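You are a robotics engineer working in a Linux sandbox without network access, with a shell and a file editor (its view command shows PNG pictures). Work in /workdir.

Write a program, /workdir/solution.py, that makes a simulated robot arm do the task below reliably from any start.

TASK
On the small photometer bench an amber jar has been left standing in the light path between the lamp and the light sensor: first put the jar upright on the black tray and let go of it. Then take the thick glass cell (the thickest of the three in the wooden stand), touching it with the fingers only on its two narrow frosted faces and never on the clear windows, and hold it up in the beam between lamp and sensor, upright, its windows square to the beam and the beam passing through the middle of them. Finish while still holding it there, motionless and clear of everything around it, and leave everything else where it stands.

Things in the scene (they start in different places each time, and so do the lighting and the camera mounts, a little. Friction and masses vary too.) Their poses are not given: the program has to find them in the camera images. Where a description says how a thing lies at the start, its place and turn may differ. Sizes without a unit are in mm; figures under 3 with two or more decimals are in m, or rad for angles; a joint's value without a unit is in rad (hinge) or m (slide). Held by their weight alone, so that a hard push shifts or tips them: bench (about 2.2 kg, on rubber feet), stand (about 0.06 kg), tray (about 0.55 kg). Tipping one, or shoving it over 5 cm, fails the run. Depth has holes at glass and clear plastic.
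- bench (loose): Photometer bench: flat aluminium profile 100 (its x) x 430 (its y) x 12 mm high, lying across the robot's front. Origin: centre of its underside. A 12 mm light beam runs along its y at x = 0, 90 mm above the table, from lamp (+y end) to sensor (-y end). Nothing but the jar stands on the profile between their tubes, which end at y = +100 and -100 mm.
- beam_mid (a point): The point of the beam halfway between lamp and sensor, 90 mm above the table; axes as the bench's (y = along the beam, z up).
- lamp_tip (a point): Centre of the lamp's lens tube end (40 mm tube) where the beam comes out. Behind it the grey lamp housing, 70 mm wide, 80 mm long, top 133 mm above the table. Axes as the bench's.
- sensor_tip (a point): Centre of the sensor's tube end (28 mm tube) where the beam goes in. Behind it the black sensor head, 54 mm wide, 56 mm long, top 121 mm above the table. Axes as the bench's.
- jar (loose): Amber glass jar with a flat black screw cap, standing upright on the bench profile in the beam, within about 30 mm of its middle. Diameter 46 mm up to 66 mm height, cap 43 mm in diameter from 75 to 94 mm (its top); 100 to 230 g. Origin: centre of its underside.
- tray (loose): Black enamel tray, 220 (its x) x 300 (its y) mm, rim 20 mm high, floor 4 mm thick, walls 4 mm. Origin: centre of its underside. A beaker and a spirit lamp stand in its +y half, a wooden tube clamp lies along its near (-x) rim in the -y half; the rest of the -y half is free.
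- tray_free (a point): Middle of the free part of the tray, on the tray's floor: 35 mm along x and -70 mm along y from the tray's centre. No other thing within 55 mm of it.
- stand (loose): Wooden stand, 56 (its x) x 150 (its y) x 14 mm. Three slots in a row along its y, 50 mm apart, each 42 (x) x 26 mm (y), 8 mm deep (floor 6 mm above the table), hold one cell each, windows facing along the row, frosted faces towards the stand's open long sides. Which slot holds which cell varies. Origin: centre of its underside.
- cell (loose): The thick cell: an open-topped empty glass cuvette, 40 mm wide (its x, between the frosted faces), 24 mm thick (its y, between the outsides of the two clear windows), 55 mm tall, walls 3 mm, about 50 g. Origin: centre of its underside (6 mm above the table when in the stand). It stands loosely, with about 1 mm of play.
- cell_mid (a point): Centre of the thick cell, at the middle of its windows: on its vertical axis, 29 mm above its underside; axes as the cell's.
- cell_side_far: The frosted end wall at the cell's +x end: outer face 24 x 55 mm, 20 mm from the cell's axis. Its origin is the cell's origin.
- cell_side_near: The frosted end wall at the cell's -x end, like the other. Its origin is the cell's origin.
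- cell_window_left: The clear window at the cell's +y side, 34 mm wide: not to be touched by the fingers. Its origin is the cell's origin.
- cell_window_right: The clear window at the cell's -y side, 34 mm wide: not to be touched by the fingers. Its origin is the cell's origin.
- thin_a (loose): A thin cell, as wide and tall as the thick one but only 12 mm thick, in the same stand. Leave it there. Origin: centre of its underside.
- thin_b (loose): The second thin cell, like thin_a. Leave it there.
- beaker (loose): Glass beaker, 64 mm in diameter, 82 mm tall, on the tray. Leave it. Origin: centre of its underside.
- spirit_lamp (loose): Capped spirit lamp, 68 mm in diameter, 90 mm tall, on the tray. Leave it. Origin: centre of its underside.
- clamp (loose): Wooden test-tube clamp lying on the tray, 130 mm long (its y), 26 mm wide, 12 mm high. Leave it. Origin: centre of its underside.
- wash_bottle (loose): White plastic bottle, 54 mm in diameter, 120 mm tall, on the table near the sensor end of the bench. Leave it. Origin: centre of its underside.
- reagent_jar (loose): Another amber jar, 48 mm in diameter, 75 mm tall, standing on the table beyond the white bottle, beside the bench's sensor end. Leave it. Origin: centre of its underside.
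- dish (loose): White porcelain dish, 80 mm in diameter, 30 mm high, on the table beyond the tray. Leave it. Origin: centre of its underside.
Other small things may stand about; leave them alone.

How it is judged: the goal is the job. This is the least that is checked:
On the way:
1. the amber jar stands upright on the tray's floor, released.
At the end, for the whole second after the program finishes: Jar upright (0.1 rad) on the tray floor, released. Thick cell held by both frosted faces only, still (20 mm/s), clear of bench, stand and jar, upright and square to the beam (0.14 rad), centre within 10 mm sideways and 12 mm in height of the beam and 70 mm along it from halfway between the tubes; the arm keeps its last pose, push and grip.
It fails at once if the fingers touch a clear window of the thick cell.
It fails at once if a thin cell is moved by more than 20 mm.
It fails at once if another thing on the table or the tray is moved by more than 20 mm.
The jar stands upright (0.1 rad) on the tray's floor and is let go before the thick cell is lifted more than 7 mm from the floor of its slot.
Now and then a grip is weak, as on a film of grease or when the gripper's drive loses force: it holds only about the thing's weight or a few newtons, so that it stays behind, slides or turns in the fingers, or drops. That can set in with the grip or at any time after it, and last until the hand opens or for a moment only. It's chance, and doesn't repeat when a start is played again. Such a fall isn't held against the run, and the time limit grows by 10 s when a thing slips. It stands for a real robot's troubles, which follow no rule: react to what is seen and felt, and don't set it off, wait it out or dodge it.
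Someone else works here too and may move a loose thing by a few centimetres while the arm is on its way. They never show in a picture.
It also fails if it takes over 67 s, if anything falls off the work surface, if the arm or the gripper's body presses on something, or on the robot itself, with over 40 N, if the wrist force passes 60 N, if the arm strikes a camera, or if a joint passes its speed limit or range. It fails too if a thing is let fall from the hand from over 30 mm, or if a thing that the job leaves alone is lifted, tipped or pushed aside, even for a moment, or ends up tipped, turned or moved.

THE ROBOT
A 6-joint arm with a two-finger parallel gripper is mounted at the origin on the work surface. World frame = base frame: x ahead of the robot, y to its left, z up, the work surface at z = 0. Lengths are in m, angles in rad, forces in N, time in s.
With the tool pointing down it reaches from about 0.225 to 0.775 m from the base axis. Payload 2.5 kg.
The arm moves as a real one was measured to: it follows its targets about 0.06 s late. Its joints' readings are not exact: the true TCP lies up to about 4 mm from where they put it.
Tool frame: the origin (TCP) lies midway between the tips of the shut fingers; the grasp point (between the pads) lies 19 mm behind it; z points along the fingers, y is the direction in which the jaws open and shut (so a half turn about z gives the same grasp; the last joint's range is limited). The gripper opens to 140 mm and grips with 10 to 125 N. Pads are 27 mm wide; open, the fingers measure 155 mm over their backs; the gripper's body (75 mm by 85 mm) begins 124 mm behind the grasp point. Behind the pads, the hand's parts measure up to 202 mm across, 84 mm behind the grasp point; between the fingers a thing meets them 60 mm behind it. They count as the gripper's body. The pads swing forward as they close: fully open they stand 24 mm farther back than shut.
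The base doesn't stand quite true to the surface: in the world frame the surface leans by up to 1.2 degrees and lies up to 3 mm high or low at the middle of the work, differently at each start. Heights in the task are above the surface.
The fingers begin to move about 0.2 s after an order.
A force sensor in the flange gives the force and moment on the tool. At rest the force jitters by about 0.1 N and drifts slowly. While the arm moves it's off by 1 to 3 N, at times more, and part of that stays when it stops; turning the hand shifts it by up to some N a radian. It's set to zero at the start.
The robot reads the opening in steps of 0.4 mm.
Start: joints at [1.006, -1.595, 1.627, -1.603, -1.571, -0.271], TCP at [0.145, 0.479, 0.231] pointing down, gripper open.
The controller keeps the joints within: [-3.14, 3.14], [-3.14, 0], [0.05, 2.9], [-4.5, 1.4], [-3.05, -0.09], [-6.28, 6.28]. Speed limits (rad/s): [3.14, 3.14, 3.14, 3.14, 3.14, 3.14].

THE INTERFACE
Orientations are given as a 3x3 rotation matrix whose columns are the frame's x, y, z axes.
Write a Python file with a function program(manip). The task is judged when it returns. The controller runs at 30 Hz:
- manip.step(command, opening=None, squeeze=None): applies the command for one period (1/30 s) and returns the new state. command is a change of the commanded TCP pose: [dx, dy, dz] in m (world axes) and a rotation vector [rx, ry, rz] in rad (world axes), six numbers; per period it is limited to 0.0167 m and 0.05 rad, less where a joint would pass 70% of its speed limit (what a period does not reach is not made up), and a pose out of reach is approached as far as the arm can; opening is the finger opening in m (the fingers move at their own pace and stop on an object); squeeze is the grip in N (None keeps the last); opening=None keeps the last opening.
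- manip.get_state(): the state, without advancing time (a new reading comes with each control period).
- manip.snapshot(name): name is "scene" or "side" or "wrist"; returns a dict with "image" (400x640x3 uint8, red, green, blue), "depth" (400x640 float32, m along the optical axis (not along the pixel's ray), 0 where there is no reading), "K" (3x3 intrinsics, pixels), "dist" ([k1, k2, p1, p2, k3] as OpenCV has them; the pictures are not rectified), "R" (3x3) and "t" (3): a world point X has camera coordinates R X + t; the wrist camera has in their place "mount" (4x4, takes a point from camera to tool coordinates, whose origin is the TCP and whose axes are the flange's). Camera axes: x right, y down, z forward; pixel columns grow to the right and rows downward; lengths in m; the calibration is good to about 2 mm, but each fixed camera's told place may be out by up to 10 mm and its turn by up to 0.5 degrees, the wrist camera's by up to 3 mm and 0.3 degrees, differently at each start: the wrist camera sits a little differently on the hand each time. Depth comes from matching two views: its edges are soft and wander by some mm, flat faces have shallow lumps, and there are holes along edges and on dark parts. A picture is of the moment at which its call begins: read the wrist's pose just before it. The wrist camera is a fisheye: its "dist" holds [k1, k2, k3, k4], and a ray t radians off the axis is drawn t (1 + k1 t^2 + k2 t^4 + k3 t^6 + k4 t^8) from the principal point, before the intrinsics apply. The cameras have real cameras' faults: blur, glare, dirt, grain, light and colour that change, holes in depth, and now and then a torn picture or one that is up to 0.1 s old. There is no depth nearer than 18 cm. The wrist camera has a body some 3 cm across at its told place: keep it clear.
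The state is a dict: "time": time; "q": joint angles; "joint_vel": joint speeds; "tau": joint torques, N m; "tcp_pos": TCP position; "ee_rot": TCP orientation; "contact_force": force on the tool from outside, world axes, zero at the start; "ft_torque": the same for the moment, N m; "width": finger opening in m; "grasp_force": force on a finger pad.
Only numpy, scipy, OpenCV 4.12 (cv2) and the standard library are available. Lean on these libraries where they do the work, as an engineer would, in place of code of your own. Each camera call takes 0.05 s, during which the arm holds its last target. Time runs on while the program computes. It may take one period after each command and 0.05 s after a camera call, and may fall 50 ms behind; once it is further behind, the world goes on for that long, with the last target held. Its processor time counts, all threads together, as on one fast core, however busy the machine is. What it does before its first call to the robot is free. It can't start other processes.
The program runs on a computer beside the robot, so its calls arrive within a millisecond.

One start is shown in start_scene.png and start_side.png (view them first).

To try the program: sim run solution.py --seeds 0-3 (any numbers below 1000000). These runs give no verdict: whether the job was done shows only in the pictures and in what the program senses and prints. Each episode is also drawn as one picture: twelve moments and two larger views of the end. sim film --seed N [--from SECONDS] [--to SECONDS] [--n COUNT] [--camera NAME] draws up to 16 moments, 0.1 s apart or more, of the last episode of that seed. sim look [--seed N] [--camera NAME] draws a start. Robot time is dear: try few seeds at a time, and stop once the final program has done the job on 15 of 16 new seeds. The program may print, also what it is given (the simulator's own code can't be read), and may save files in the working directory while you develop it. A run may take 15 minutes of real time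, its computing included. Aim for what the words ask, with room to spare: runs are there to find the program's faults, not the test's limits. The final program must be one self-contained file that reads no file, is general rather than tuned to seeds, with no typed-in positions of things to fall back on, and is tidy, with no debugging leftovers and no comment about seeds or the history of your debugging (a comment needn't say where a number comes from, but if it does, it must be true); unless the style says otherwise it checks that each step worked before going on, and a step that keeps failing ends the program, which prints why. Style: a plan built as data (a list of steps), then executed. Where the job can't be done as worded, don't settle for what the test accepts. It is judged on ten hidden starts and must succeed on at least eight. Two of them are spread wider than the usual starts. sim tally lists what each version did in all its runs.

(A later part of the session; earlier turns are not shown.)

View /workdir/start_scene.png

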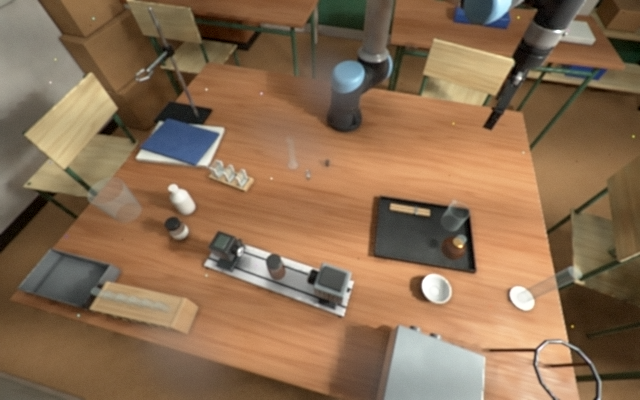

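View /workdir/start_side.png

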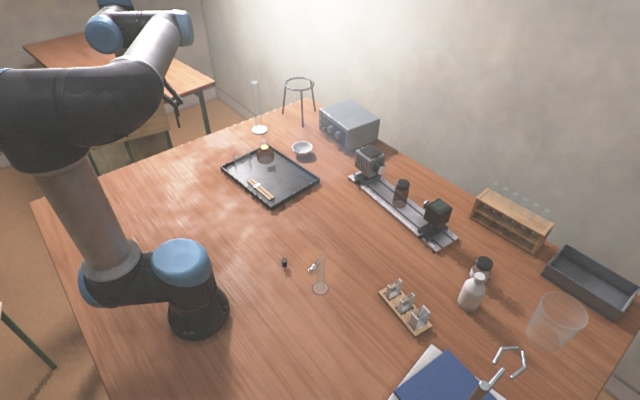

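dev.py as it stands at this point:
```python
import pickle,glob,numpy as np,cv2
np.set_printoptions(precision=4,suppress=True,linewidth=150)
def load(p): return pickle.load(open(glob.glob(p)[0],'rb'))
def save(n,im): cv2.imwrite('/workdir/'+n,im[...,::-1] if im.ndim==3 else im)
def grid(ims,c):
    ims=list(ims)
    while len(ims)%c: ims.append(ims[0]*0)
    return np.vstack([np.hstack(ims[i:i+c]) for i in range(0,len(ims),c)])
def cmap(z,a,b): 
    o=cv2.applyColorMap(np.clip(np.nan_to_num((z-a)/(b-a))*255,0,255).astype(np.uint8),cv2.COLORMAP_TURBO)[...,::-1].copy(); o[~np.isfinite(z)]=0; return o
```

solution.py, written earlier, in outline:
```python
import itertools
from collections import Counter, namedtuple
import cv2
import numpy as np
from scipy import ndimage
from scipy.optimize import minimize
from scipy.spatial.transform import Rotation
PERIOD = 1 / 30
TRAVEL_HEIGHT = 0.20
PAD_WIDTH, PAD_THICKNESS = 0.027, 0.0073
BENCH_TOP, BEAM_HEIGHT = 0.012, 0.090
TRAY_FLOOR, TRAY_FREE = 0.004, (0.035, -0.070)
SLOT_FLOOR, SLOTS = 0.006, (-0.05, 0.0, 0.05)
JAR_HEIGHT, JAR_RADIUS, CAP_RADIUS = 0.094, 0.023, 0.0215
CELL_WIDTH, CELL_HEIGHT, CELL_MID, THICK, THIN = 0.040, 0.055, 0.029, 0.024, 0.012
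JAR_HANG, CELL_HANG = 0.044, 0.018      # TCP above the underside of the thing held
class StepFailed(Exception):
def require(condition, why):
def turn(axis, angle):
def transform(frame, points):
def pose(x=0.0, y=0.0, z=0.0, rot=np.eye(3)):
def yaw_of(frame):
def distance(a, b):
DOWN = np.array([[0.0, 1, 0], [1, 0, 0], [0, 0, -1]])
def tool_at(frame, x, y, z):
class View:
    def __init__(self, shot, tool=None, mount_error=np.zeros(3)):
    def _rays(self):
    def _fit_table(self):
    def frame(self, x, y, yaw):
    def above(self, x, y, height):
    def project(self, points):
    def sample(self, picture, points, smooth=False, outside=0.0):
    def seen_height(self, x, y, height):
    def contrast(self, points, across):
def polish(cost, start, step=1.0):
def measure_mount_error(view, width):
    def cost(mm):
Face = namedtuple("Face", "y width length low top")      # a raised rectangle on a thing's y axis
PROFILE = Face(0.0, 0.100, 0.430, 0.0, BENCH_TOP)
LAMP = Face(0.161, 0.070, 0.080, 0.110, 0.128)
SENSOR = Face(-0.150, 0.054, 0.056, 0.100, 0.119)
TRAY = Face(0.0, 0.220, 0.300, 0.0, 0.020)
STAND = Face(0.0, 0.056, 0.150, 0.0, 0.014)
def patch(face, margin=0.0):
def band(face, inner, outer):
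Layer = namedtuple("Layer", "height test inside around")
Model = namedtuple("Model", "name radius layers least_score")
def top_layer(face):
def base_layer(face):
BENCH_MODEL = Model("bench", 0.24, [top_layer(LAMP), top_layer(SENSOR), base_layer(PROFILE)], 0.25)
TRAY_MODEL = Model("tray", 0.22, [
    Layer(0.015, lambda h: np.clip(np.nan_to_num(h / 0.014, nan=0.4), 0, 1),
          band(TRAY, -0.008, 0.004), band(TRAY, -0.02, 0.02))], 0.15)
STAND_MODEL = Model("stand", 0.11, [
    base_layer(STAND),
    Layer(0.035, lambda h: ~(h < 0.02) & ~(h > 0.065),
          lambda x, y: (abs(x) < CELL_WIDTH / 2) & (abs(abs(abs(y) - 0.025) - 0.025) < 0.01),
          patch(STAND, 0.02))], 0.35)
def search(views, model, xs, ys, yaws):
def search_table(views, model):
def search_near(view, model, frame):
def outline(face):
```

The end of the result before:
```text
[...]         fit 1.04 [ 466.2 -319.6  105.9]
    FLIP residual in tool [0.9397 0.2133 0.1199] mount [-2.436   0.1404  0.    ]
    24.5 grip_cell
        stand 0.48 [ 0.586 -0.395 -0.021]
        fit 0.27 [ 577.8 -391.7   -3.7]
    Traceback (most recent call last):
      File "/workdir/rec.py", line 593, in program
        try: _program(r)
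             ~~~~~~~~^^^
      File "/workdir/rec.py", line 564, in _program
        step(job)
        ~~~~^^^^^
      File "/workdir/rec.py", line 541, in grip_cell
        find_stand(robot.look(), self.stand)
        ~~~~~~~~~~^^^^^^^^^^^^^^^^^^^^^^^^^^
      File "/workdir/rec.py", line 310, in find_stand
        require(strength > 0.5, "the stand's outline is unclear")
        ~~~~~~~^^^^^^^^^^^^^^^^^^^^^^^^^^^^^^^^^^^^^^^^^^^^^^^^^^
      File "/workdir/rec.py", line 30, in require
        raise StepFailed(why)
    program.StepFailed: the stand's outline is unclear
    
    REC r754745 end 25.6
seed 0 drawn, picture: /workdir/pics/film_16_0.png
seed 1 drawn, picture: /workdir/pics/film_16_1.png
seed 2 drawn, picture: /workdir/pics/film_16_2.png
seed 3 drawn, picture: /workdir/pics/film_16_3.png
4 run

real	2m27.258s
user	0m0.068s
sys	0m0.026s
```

```bash
cd /workdir; cat > v6.py <<'E'
from dev import *; import sys
ims=[]
for n in sys.argv[1:]:
    log,shots=load('data/%s.pkl'%n)
    for nm,sh,st,who in shots:
        if nm=='wrist' and ('grip' in who or 'place' in who or 'present' in who):
            a=cv2.resize(sh['image'][170:300,235:375],None,fx=2.2,fy=2.2,interpolation=cv2.INTER_CUBIC)
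            z=sh['depth'][170:300,235:375].copy();z[z==0]=np.nan
            cv2.putText(a,'%.1f %s'%(st['time'],who[:10]),(3,14),0,.5,(0,255,0))
            ims+=[a,cv2.resize(cmap(z,.17,.3),None,fx=2.2,fy=2.2,interpolation=0)]
save('a.png',grid(ims,6))
E
python3 v6.py r259087; python3 - <<'E'
from dev import *
log,shots=load('data/r259087.pkl')
for i,l in enumerate(log):
    if 'close_on' in l['who'] and i%2==0 or 'press' in l['who'] or (('place' in l['who'] or 'present' in l['who']) and i%8==0): print('%.2f'%l['time'],l['who'][:24],l['tcp_pos'][2].round(4),l['contact_force'].round(1),l['op'] and round(l['op'],4),round(l['width'],4),round(l['grasp_force'],1))
E
```

View /workdir/a.png

View /workdir/pics/film_16_1.png

```text
5.46 grip_jar/close_on/step 0.0546 [1.9 2.6 0.6] 0.0545 0.0799 0.0
5.53 grip_jar/close_on/step 0.0546 [2.  2.4 0.7] 0.0515 0.0799 0.0
5.59 grip_jar/close_on/step 0.0546 [1.9 2.6 0.7] 0.0485 0.0799 0.0
5.66 grip_jar/close_on/step 0.0546 [1.5 2.6 0.9] 0.0455 0.0659 0.0
5.72 grip_jar/close_on/step 0.0546 [1.7 2.5 0.9] 0.0425 0.0522 0.0
5.79 grip_jar/close_on/step 0.0546 [1.7 2.4 0.6] 0.0395 0.0486 0.0
5.86 grip_jar/close_on/wait/s 0.0547 [1.6 2.3 2.4] 0.038 0.0457 3.2
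5.92 grip_jar/close_on/wait/s 0.0549 [0.7 2.7 4.5] 0.038 0.0439 35.4
5.99 grip_jar/close_on/wait/s 0.055 [0.7 2.7 4.5] 0.038 0.0436 39.3
6.06 grip_jar/close_on/wait/s 0.055 [1.  2.4 4.3] 0.038 0.0436 39.3
6.12 grip_jar/close_on/wait/s 0.055 [1.3 2.6 4.5] 0.038 0.0436 39.3
6.19 grip_jar/close_on/wait/s 0.055 [1.2 2.5 4.4] 0.038 0.0436 39.3
6.26 grip_jar/close_on/wait/s 0.055 [0.9 2.7 4.3] 0.038 0.0436 39.3
6.33 grip_jar/close_on/wait/s 0.055 [1.3 2.6 4.6] 0.038 0.0436 39.3
6.64 place_jar/carry/move/ste 0.055 [1.6 2.6 2.8] 0.038 0.0436 39.3
6.91 place_jar/carry/move/ste 0.0713 [ 1.2  1.9 -2.8] 0.038 0.0436 39.6
7.17 place_jar/carry/look/res 0.0884 [ 1.4  2.1 -2.3] 0.038 0.0436 39.6
7.49 place_jar/carry/move/ste 0.0882 [ 1.8  1.7 -2.1] 0.038 0.0436 39.6
7.76 place_jar/carry/move/ste 0.0881 [ 2.3  0.7 -0.9] 0.038 0.0436 39.6
8.03 place_jar/carry/move/ste 0.0882 [ 1.1  2.2 -1.8] 0.038 0.0436 39.6
8.29 place_jar/carry/move/ste 0.0882 [ 0.8  0.9 -1.1] 0.038 0.0436 39.6
8.56 place_jar/carry/move/ste 0.0882 [ 1.3  1.1 -2.3] 0.038 0.0436 39.6
8.82 place_jar/carry/move/ste 0.0882 [ 1.3  0.1 -2.1] 0.038 0.0436 39.6
9.09 place_jar/carry/move/ste 0.0882 [ 0.8  1.3 -2.5] 0.038 0.0436 39.6
9.36 place_jar/look/rest/wait 0.0882 [ 1.1  1.4 -2. ] 0.038 0.0436 39.6
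9.68 place_jar/move/step 0.0881 [ 1.8  1.4 -1.7] 0.038 0.0436 39.6
9.94 place_jar/move/step 0.0747 [ 1.2  1.3 -2. ] 0.038 0.0436 39.6
10.21 place_jar/move/step 0.0614 [ 1.9  1.6 -1.8] 0.038 0.0436 39.6
10.49 place_jar/press_down/ste 0.0614 [ 1.5  1.4 -1.8] 0.038 0.0436 39.6
10.53 place_jar/press_down/ste 0.0614 [ 1.3  1.5 -1.7] 0.038 0.0436 39.6
10.56 place_jar/press_down/ste 0.0614 [ 1.8  1.4 -1.8] 0.038 0.0436 39.6
10.59 place_jar/press_down/ste 0.0614 [ 1.7  1.4 -1.7] 0.038 0.0436 39.6
10.62 place_jar/press_down/ste 0.0613 [ 1.9  1.3 -1.8] 0.038 0.0436 39.6
10.66 place_jar/press_down/ste 0.0611 [ 1.7  1.6 -1.3] 0.038 0.0436 39.6
10.69 place_jar/press_down/ste 0.0609 [ 1.7  1.3 -1.7] 0.038 0.0436 39.6
10.72 place_jar/press_down/ste 0.0605 [ 1.8  1.1 -1.9] 0.038 0.0436 39.6
10.76 place_jar/press_down/ste 0.0601 [ 1.3  1.3 -1.8] 0.038 0.0436 39.6
10.79 place_jar/press_down/ste 0.0597 [ 1.8  1.4 -1.1] 0.038 0.0436 39.6
10.82 place_jar/press_down/ste 0.0592 [ 1.5  1.9 -1.6] 0.038 0.0436 39.6
10.86 place_jar/press_down/ste 0.0587 [ 2.   2.1 -1.3] 0.038 0.0436 39.6
10.89 place_jar/press_down/ste 0.0582 [ 1.8  1.9 -1.6] 0.038 0.0436 39.6
10.93 place_jar/press_down/ste 0.0577 [ 1.6  1.4 -1.9] 0.038 0.0436 39.6
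10.96 place_jar/press_down/ste 0.0572 [ 1.7  2.  -1.5] 0.038 0.0436 39.6
10.99 place_jar/press_down/ste 0.0567 [ 2.   1.6 -1.7] 0.038 0.0436 39.6
11.03 place_jar/press_down/ste 0.0562 [ 1.8  2.  -1.6] 0.038 0.0436 39.6
11.06 place_jar/press_down/ste 0.0557 [ 1.5  1.9 -1.6] 0.038 0.0436 39.6
11.09 place_jar/press_down/ste 0.0552 [ 1.3  1.5 -1.7] 0.038 0.0436 39.6
11.12 place_jar/press_down/ste 0.0547 [ 1.8  1.7 -2. ] 0.038 0.0436 39.6
11.16 place_jar/press_down/ste 0.0542 [ 1.7  1.6 -2. ] 0.038 0.0436 39.6
11.19 place_jar/press_down/ste 0.0537 [ 1.4  1.7 -1.3] 0.038 0.0436 39.6
11.22 place_jar/press_down/ste 0.0532 [ 1.1  1.  -1.6] 0.038 0.0436 39.6
11.26 place_jar/press_down/ste 0.0527 [ 1.6  1.4 -1.5] 0.038 0.0436 39.6
11.29 place_jar/press_down/ste 0.0522 [ 1.7  1.  -1.7] 0.038 0.0436 39.6
11.32 place_jar/press_down/ste 0.0517 [ 1.7  1.5 -1.6] 0.038 0.0436 39.6
11.36 place_jar/press_down/ste 0.0512 [ 1.9  1.6 -1.5] 0.038 0.0436 39.6
11.39 place_jar/press_down/ste 0.0507 [ 2.1  1.6 -1.6] 0.038 0.0436 39.6
11.43 place_jar/press_down/ste 0.0502 [ 1.9  1.6 -1.7] 0.038 0.0436 39.6
11.46 place_jar/press_down/ste 0.0497 [ 1.5  1.5 -1.2] 0.038 0.0436 39.6
11.49 place_jar/press_down/ste 0.0493 [ 0.5  0.1 10.3] 0.038 0.0436 40.6
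11.53 place_jar/press_down/ste 0.0493 [ 0.5  0.6 11. ] 0.038 0.0436 40.7
11.59 place_jar/wait/step 0.0495 [1.8 1.5 1.1] 0.075 0.0436 39.8
11.86 place_jar/wait/step 0.0493 [1.5 1.6 0.1] 0.075 0.0734 0.0
12.12 place_jar/move/step 0.0494 [ 1.8  1.3 -0.7] 0.075 0.0749 0.0
12.39 place_jar/move/step 0.0881 [ 2.   1.4 -1.2] 0.075 0.0749 0.0
12.66 place_jar/move/step 0.164 [1.3 1.1 1.7] 0.075 0.0749 0.0
12.93 place_jar/look/rest/wait 0.1865 [ 1.8  1.7 -0.3] 0.075 0.0749 0.0
26.57 grip_cell/close_on/step 0.0248 [ 0.4 -0.2  0.3] 0.05 0.068 0.0
26.64 grip_cell/close_on/step 0.0248 [ 0.4 -0.1  0.2] 0.047 0.068 0.0
26.71 grip_cell/close_on/step 0.0248 [ 0.1 -0.3  0.2] 0.044 0.068 0.0
26.77 grip_cell/close_on/step 0.0248 [ 0.3 -0.2  0. ] 0.041 0.0619 0.0
26.84 grip_cell/close_on/step 0.0248 [ 0.2 -0.1  0.1] 0.038 0.0479 0.0
26.91 grip_cell/close_on/step 0.0248 [ 0.5 -0.3  0.2] 0.035 0.0443 0.0
26.98 grip_cell/close_on/step 0.0248 [ 0.4 -0.1  0.1] 0.032 0.041 0.0
27.04 grip_cell/close_on/wait/ 0.025 [0.3 0.1 2.8] 0.032 0.0392 29.7
27.11 grip_cell/close_on/wait/ 0.025 [ 0.3 -0.1  2.3] 0.032 0.0392 29.7
27.18 grip_cell/close_on/wait/ 0.025 [0.5 0.  2.4] 0.032 0.0392 29.7
27.24 grip_cell/close_on/wait/ 0.025 [0.5 0.2 2.2] 0.032 0.0392 29.9
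27.31 grip_cell/close_on/wait/ 0.025 [ 0.5 -0.2  1.8] 0.032 0.0392 29.9
27.38 grip_cell/close_on/wait/ 0.025 [ 0.4 -0.1  2. ] 0.032 0.0392 29.9
27.44 grip_cell/close_on/wait/ 0.025 [0.4 0.3 2.2] 0.032 0.0392 29.9
28.62 present_cell/carry/move/ 0.0415 [ 0.  -0.2 -2.3] 0.032 0.0392 25.8
28.89 present_cell/carry/move/ 0.0712 [ 0.4  0.  -0.3] 0.032 0.0392 25.8
29.16 present_cell/carry/move/ 0.109 [ 0.   0.6 -0.6] 0.032 0.0392 25.8
29.43 present_cell/carry/look/ 0.1215 [-0.2 -0.2 -0.5] 0.032 0.0392 25.8
29.74 present_cell/carry/move/ 0.1213 [-0.4 -0.9 -1. ] 0.032 0.0392 25.8
30.01 present_cell/carry/move/ 0.1213 [1.1 0.  0.3] 0.032 0.0392 25.8
30.27 present_cell/carry/move/ 0.1213 [ 0.5 -0.  -0.6] 0.032 0.0392 25.8
30.54 present_cell/carry/move/ 0.1213 [ 0.8 -0.3 -0.9] 0.032 0.0392 25.7
30.81 present_cell/carry/move/ 0.1213 [ 0.4 -0.4  0.5] 0.032 0.0392 25.7
31.07 present_cell/carry/move/ 0.1213 [ 1.7  0.9 -0.9] 0.032 0.0392 25.7
31.34 present_cell/carry/move/ 0.1213 [ 1.1  1.  -0.1] 0.032 0.0392 25.7
31.61 present_cell/carry/move/ 0.1213 [ 0.9  1.9 -0.6] 0.032 0.0392 25.7
31.88 present_cell/carry/move/ 0.1214 [ 1.1  2.  -0.4] 0.032 0.0392 25.7
32.14 present_cell/carry/move/ 0.1213 [ 1.9  2.2 -1.1] 0.032 0.0392 25.7
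32.41 present_cell/carry/move/ 0.1212 [ 1.8  2.8 -0.4] 0.032 0.0392 25.7
32.73 present_cell/move/step 0.1213 [ 1.1  2.1 -0. ] 0.032 0.0392 25.7
32.99 present_cell/move/step 0.1103 [0.9 2.5 0.5] 0.032 0.0392 25.7
33.26 present_cell/move/step 0.0858 [2.4 2.1 0.1] 0.032 0.0392 25.7
33.52 present_cell/look/rest/w 0.0777 [ 1.2  2.6 -0.3] 0.032 0.0392 25.7
```

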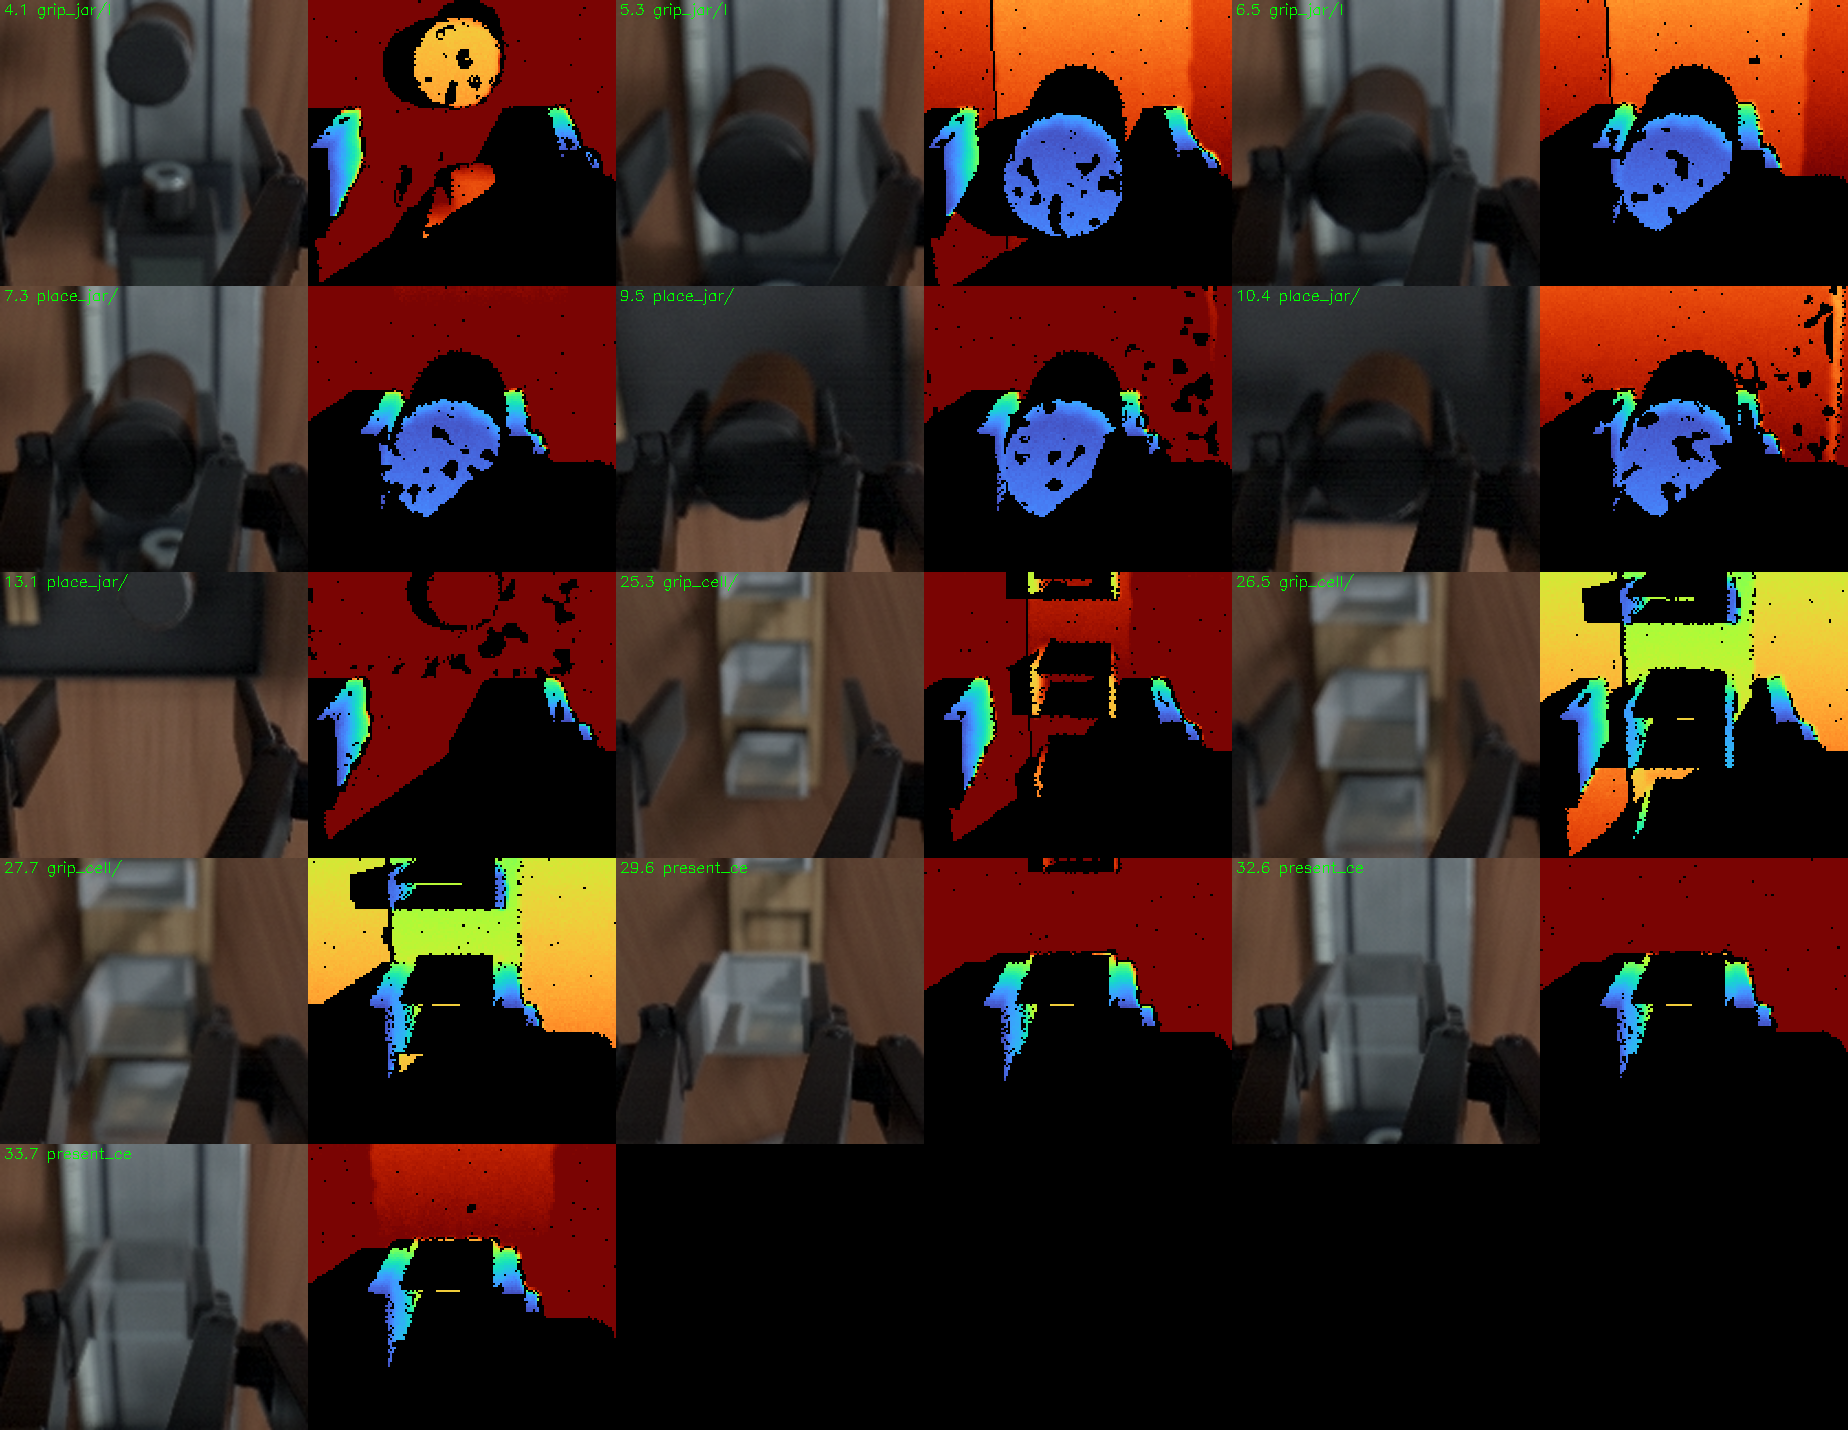

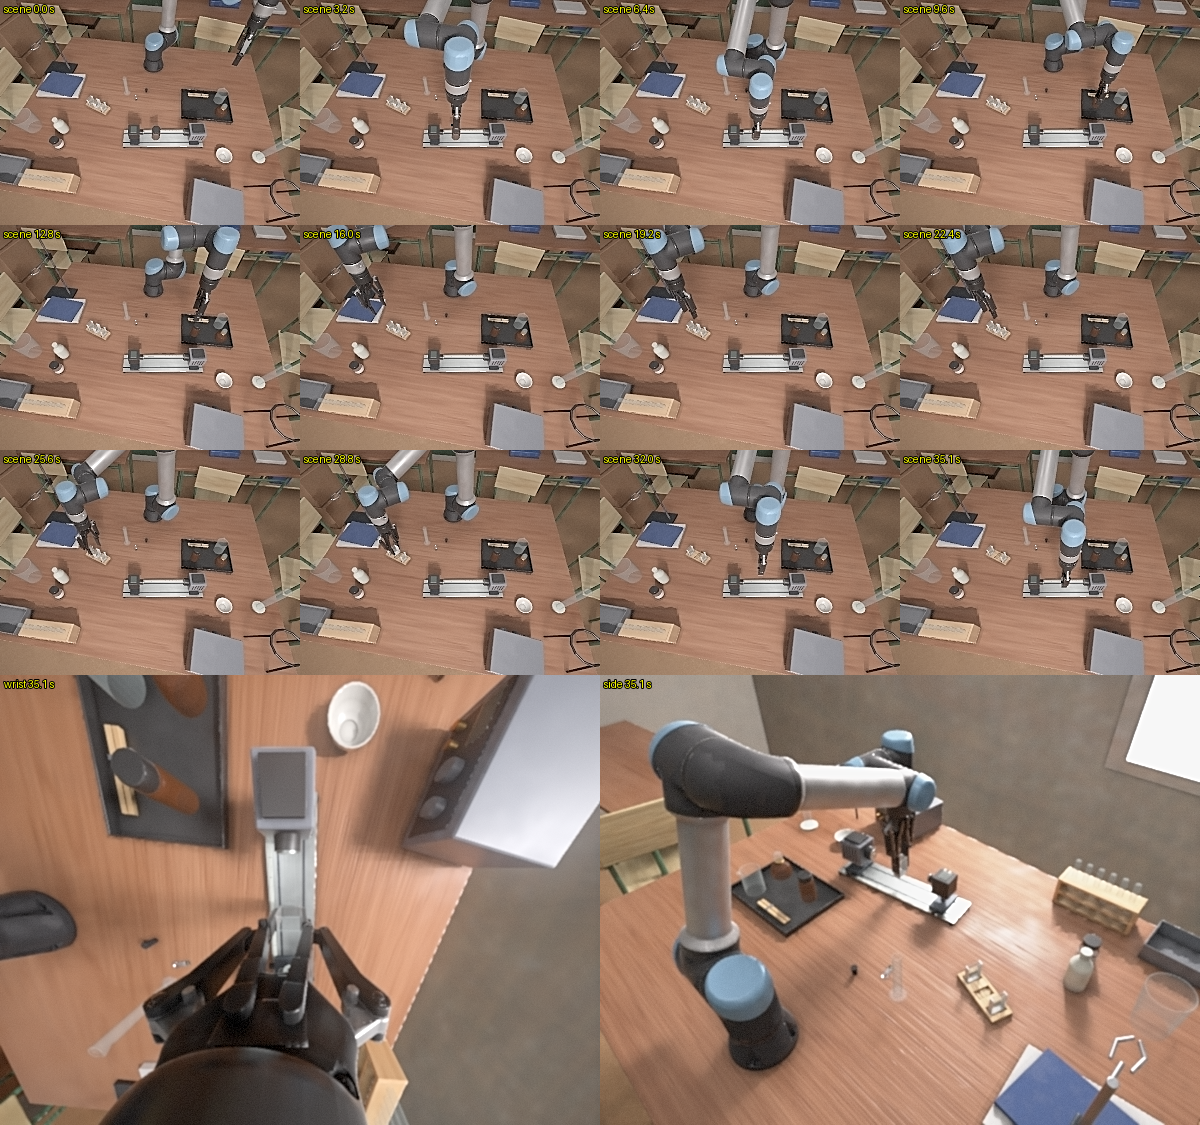

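```bash
cd /workdir; cat > v7.py <<'E'
from dev import *; import solution as S
ims=[]
for n,me in [('r632882',[-.0031,.0019,0]),('r259087',[-.0019,-.0008,0]),('r838275',[-.0029,.0019,0])]:
    log,shots=load('data/%s.pkl'%n)
    for nm,sh,st,who in shots:
        if nm=='wrist' and ('grip_cell' in who or 'present' in who) and st['width']<.05:
            T=S.pose(*st['tcp_pos'],st['ee_rot']);v=S.View(sh,T,np.array(me))
            P=S.transform(np.linalg.inv(T),v.points)
            k=5;a=cv2.resize(np.clip(sh['image'][200:275,265:340]*(130/sh['image'][200:275,265:340].mean()),0,255).astype(np.uint8),None,fx=k,fy=k,interpolation=cv2.INTER_CUBIC)
            b=cv2.resize(cmap(P[200:275,265:340,2],-.06,.03),None,fx=k,fy=k,interpolation=0)
            C=S.box_corners(.024,.04,-.055)+[0,0,.018]
            for p in v.project(S.transform(T,C)):
                for im in(a,b): cv2.circle(im,(int((p[0]-265+.5)*k),int((p[1]-200+.5)*k)),2,(255,0,255),-1)
            c=np.zeros((375,200,3),np.uint8)
            Q=P[np.isfinite(P[...,0])];Q=Q[(Q[:,1]>-.0195)&(Q[:,1]<-.012)&(abs(Q[:,0])<.025)&(Q[:,2]<.025)]
            cv2.rectangle(c,(100-48,240-148),(148,240+72),(0,90,0))
            for q in Q: cv2.circle(c,(int(100+q[0]*4000),int(240+q[2]*4000)),1,(255,255,255),-1)
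            ims.append(np.hstack([a,b,c]))
save('a.png',grid(ims[:10],2))
E
python3 v7.py
```

View /workdir/a.png

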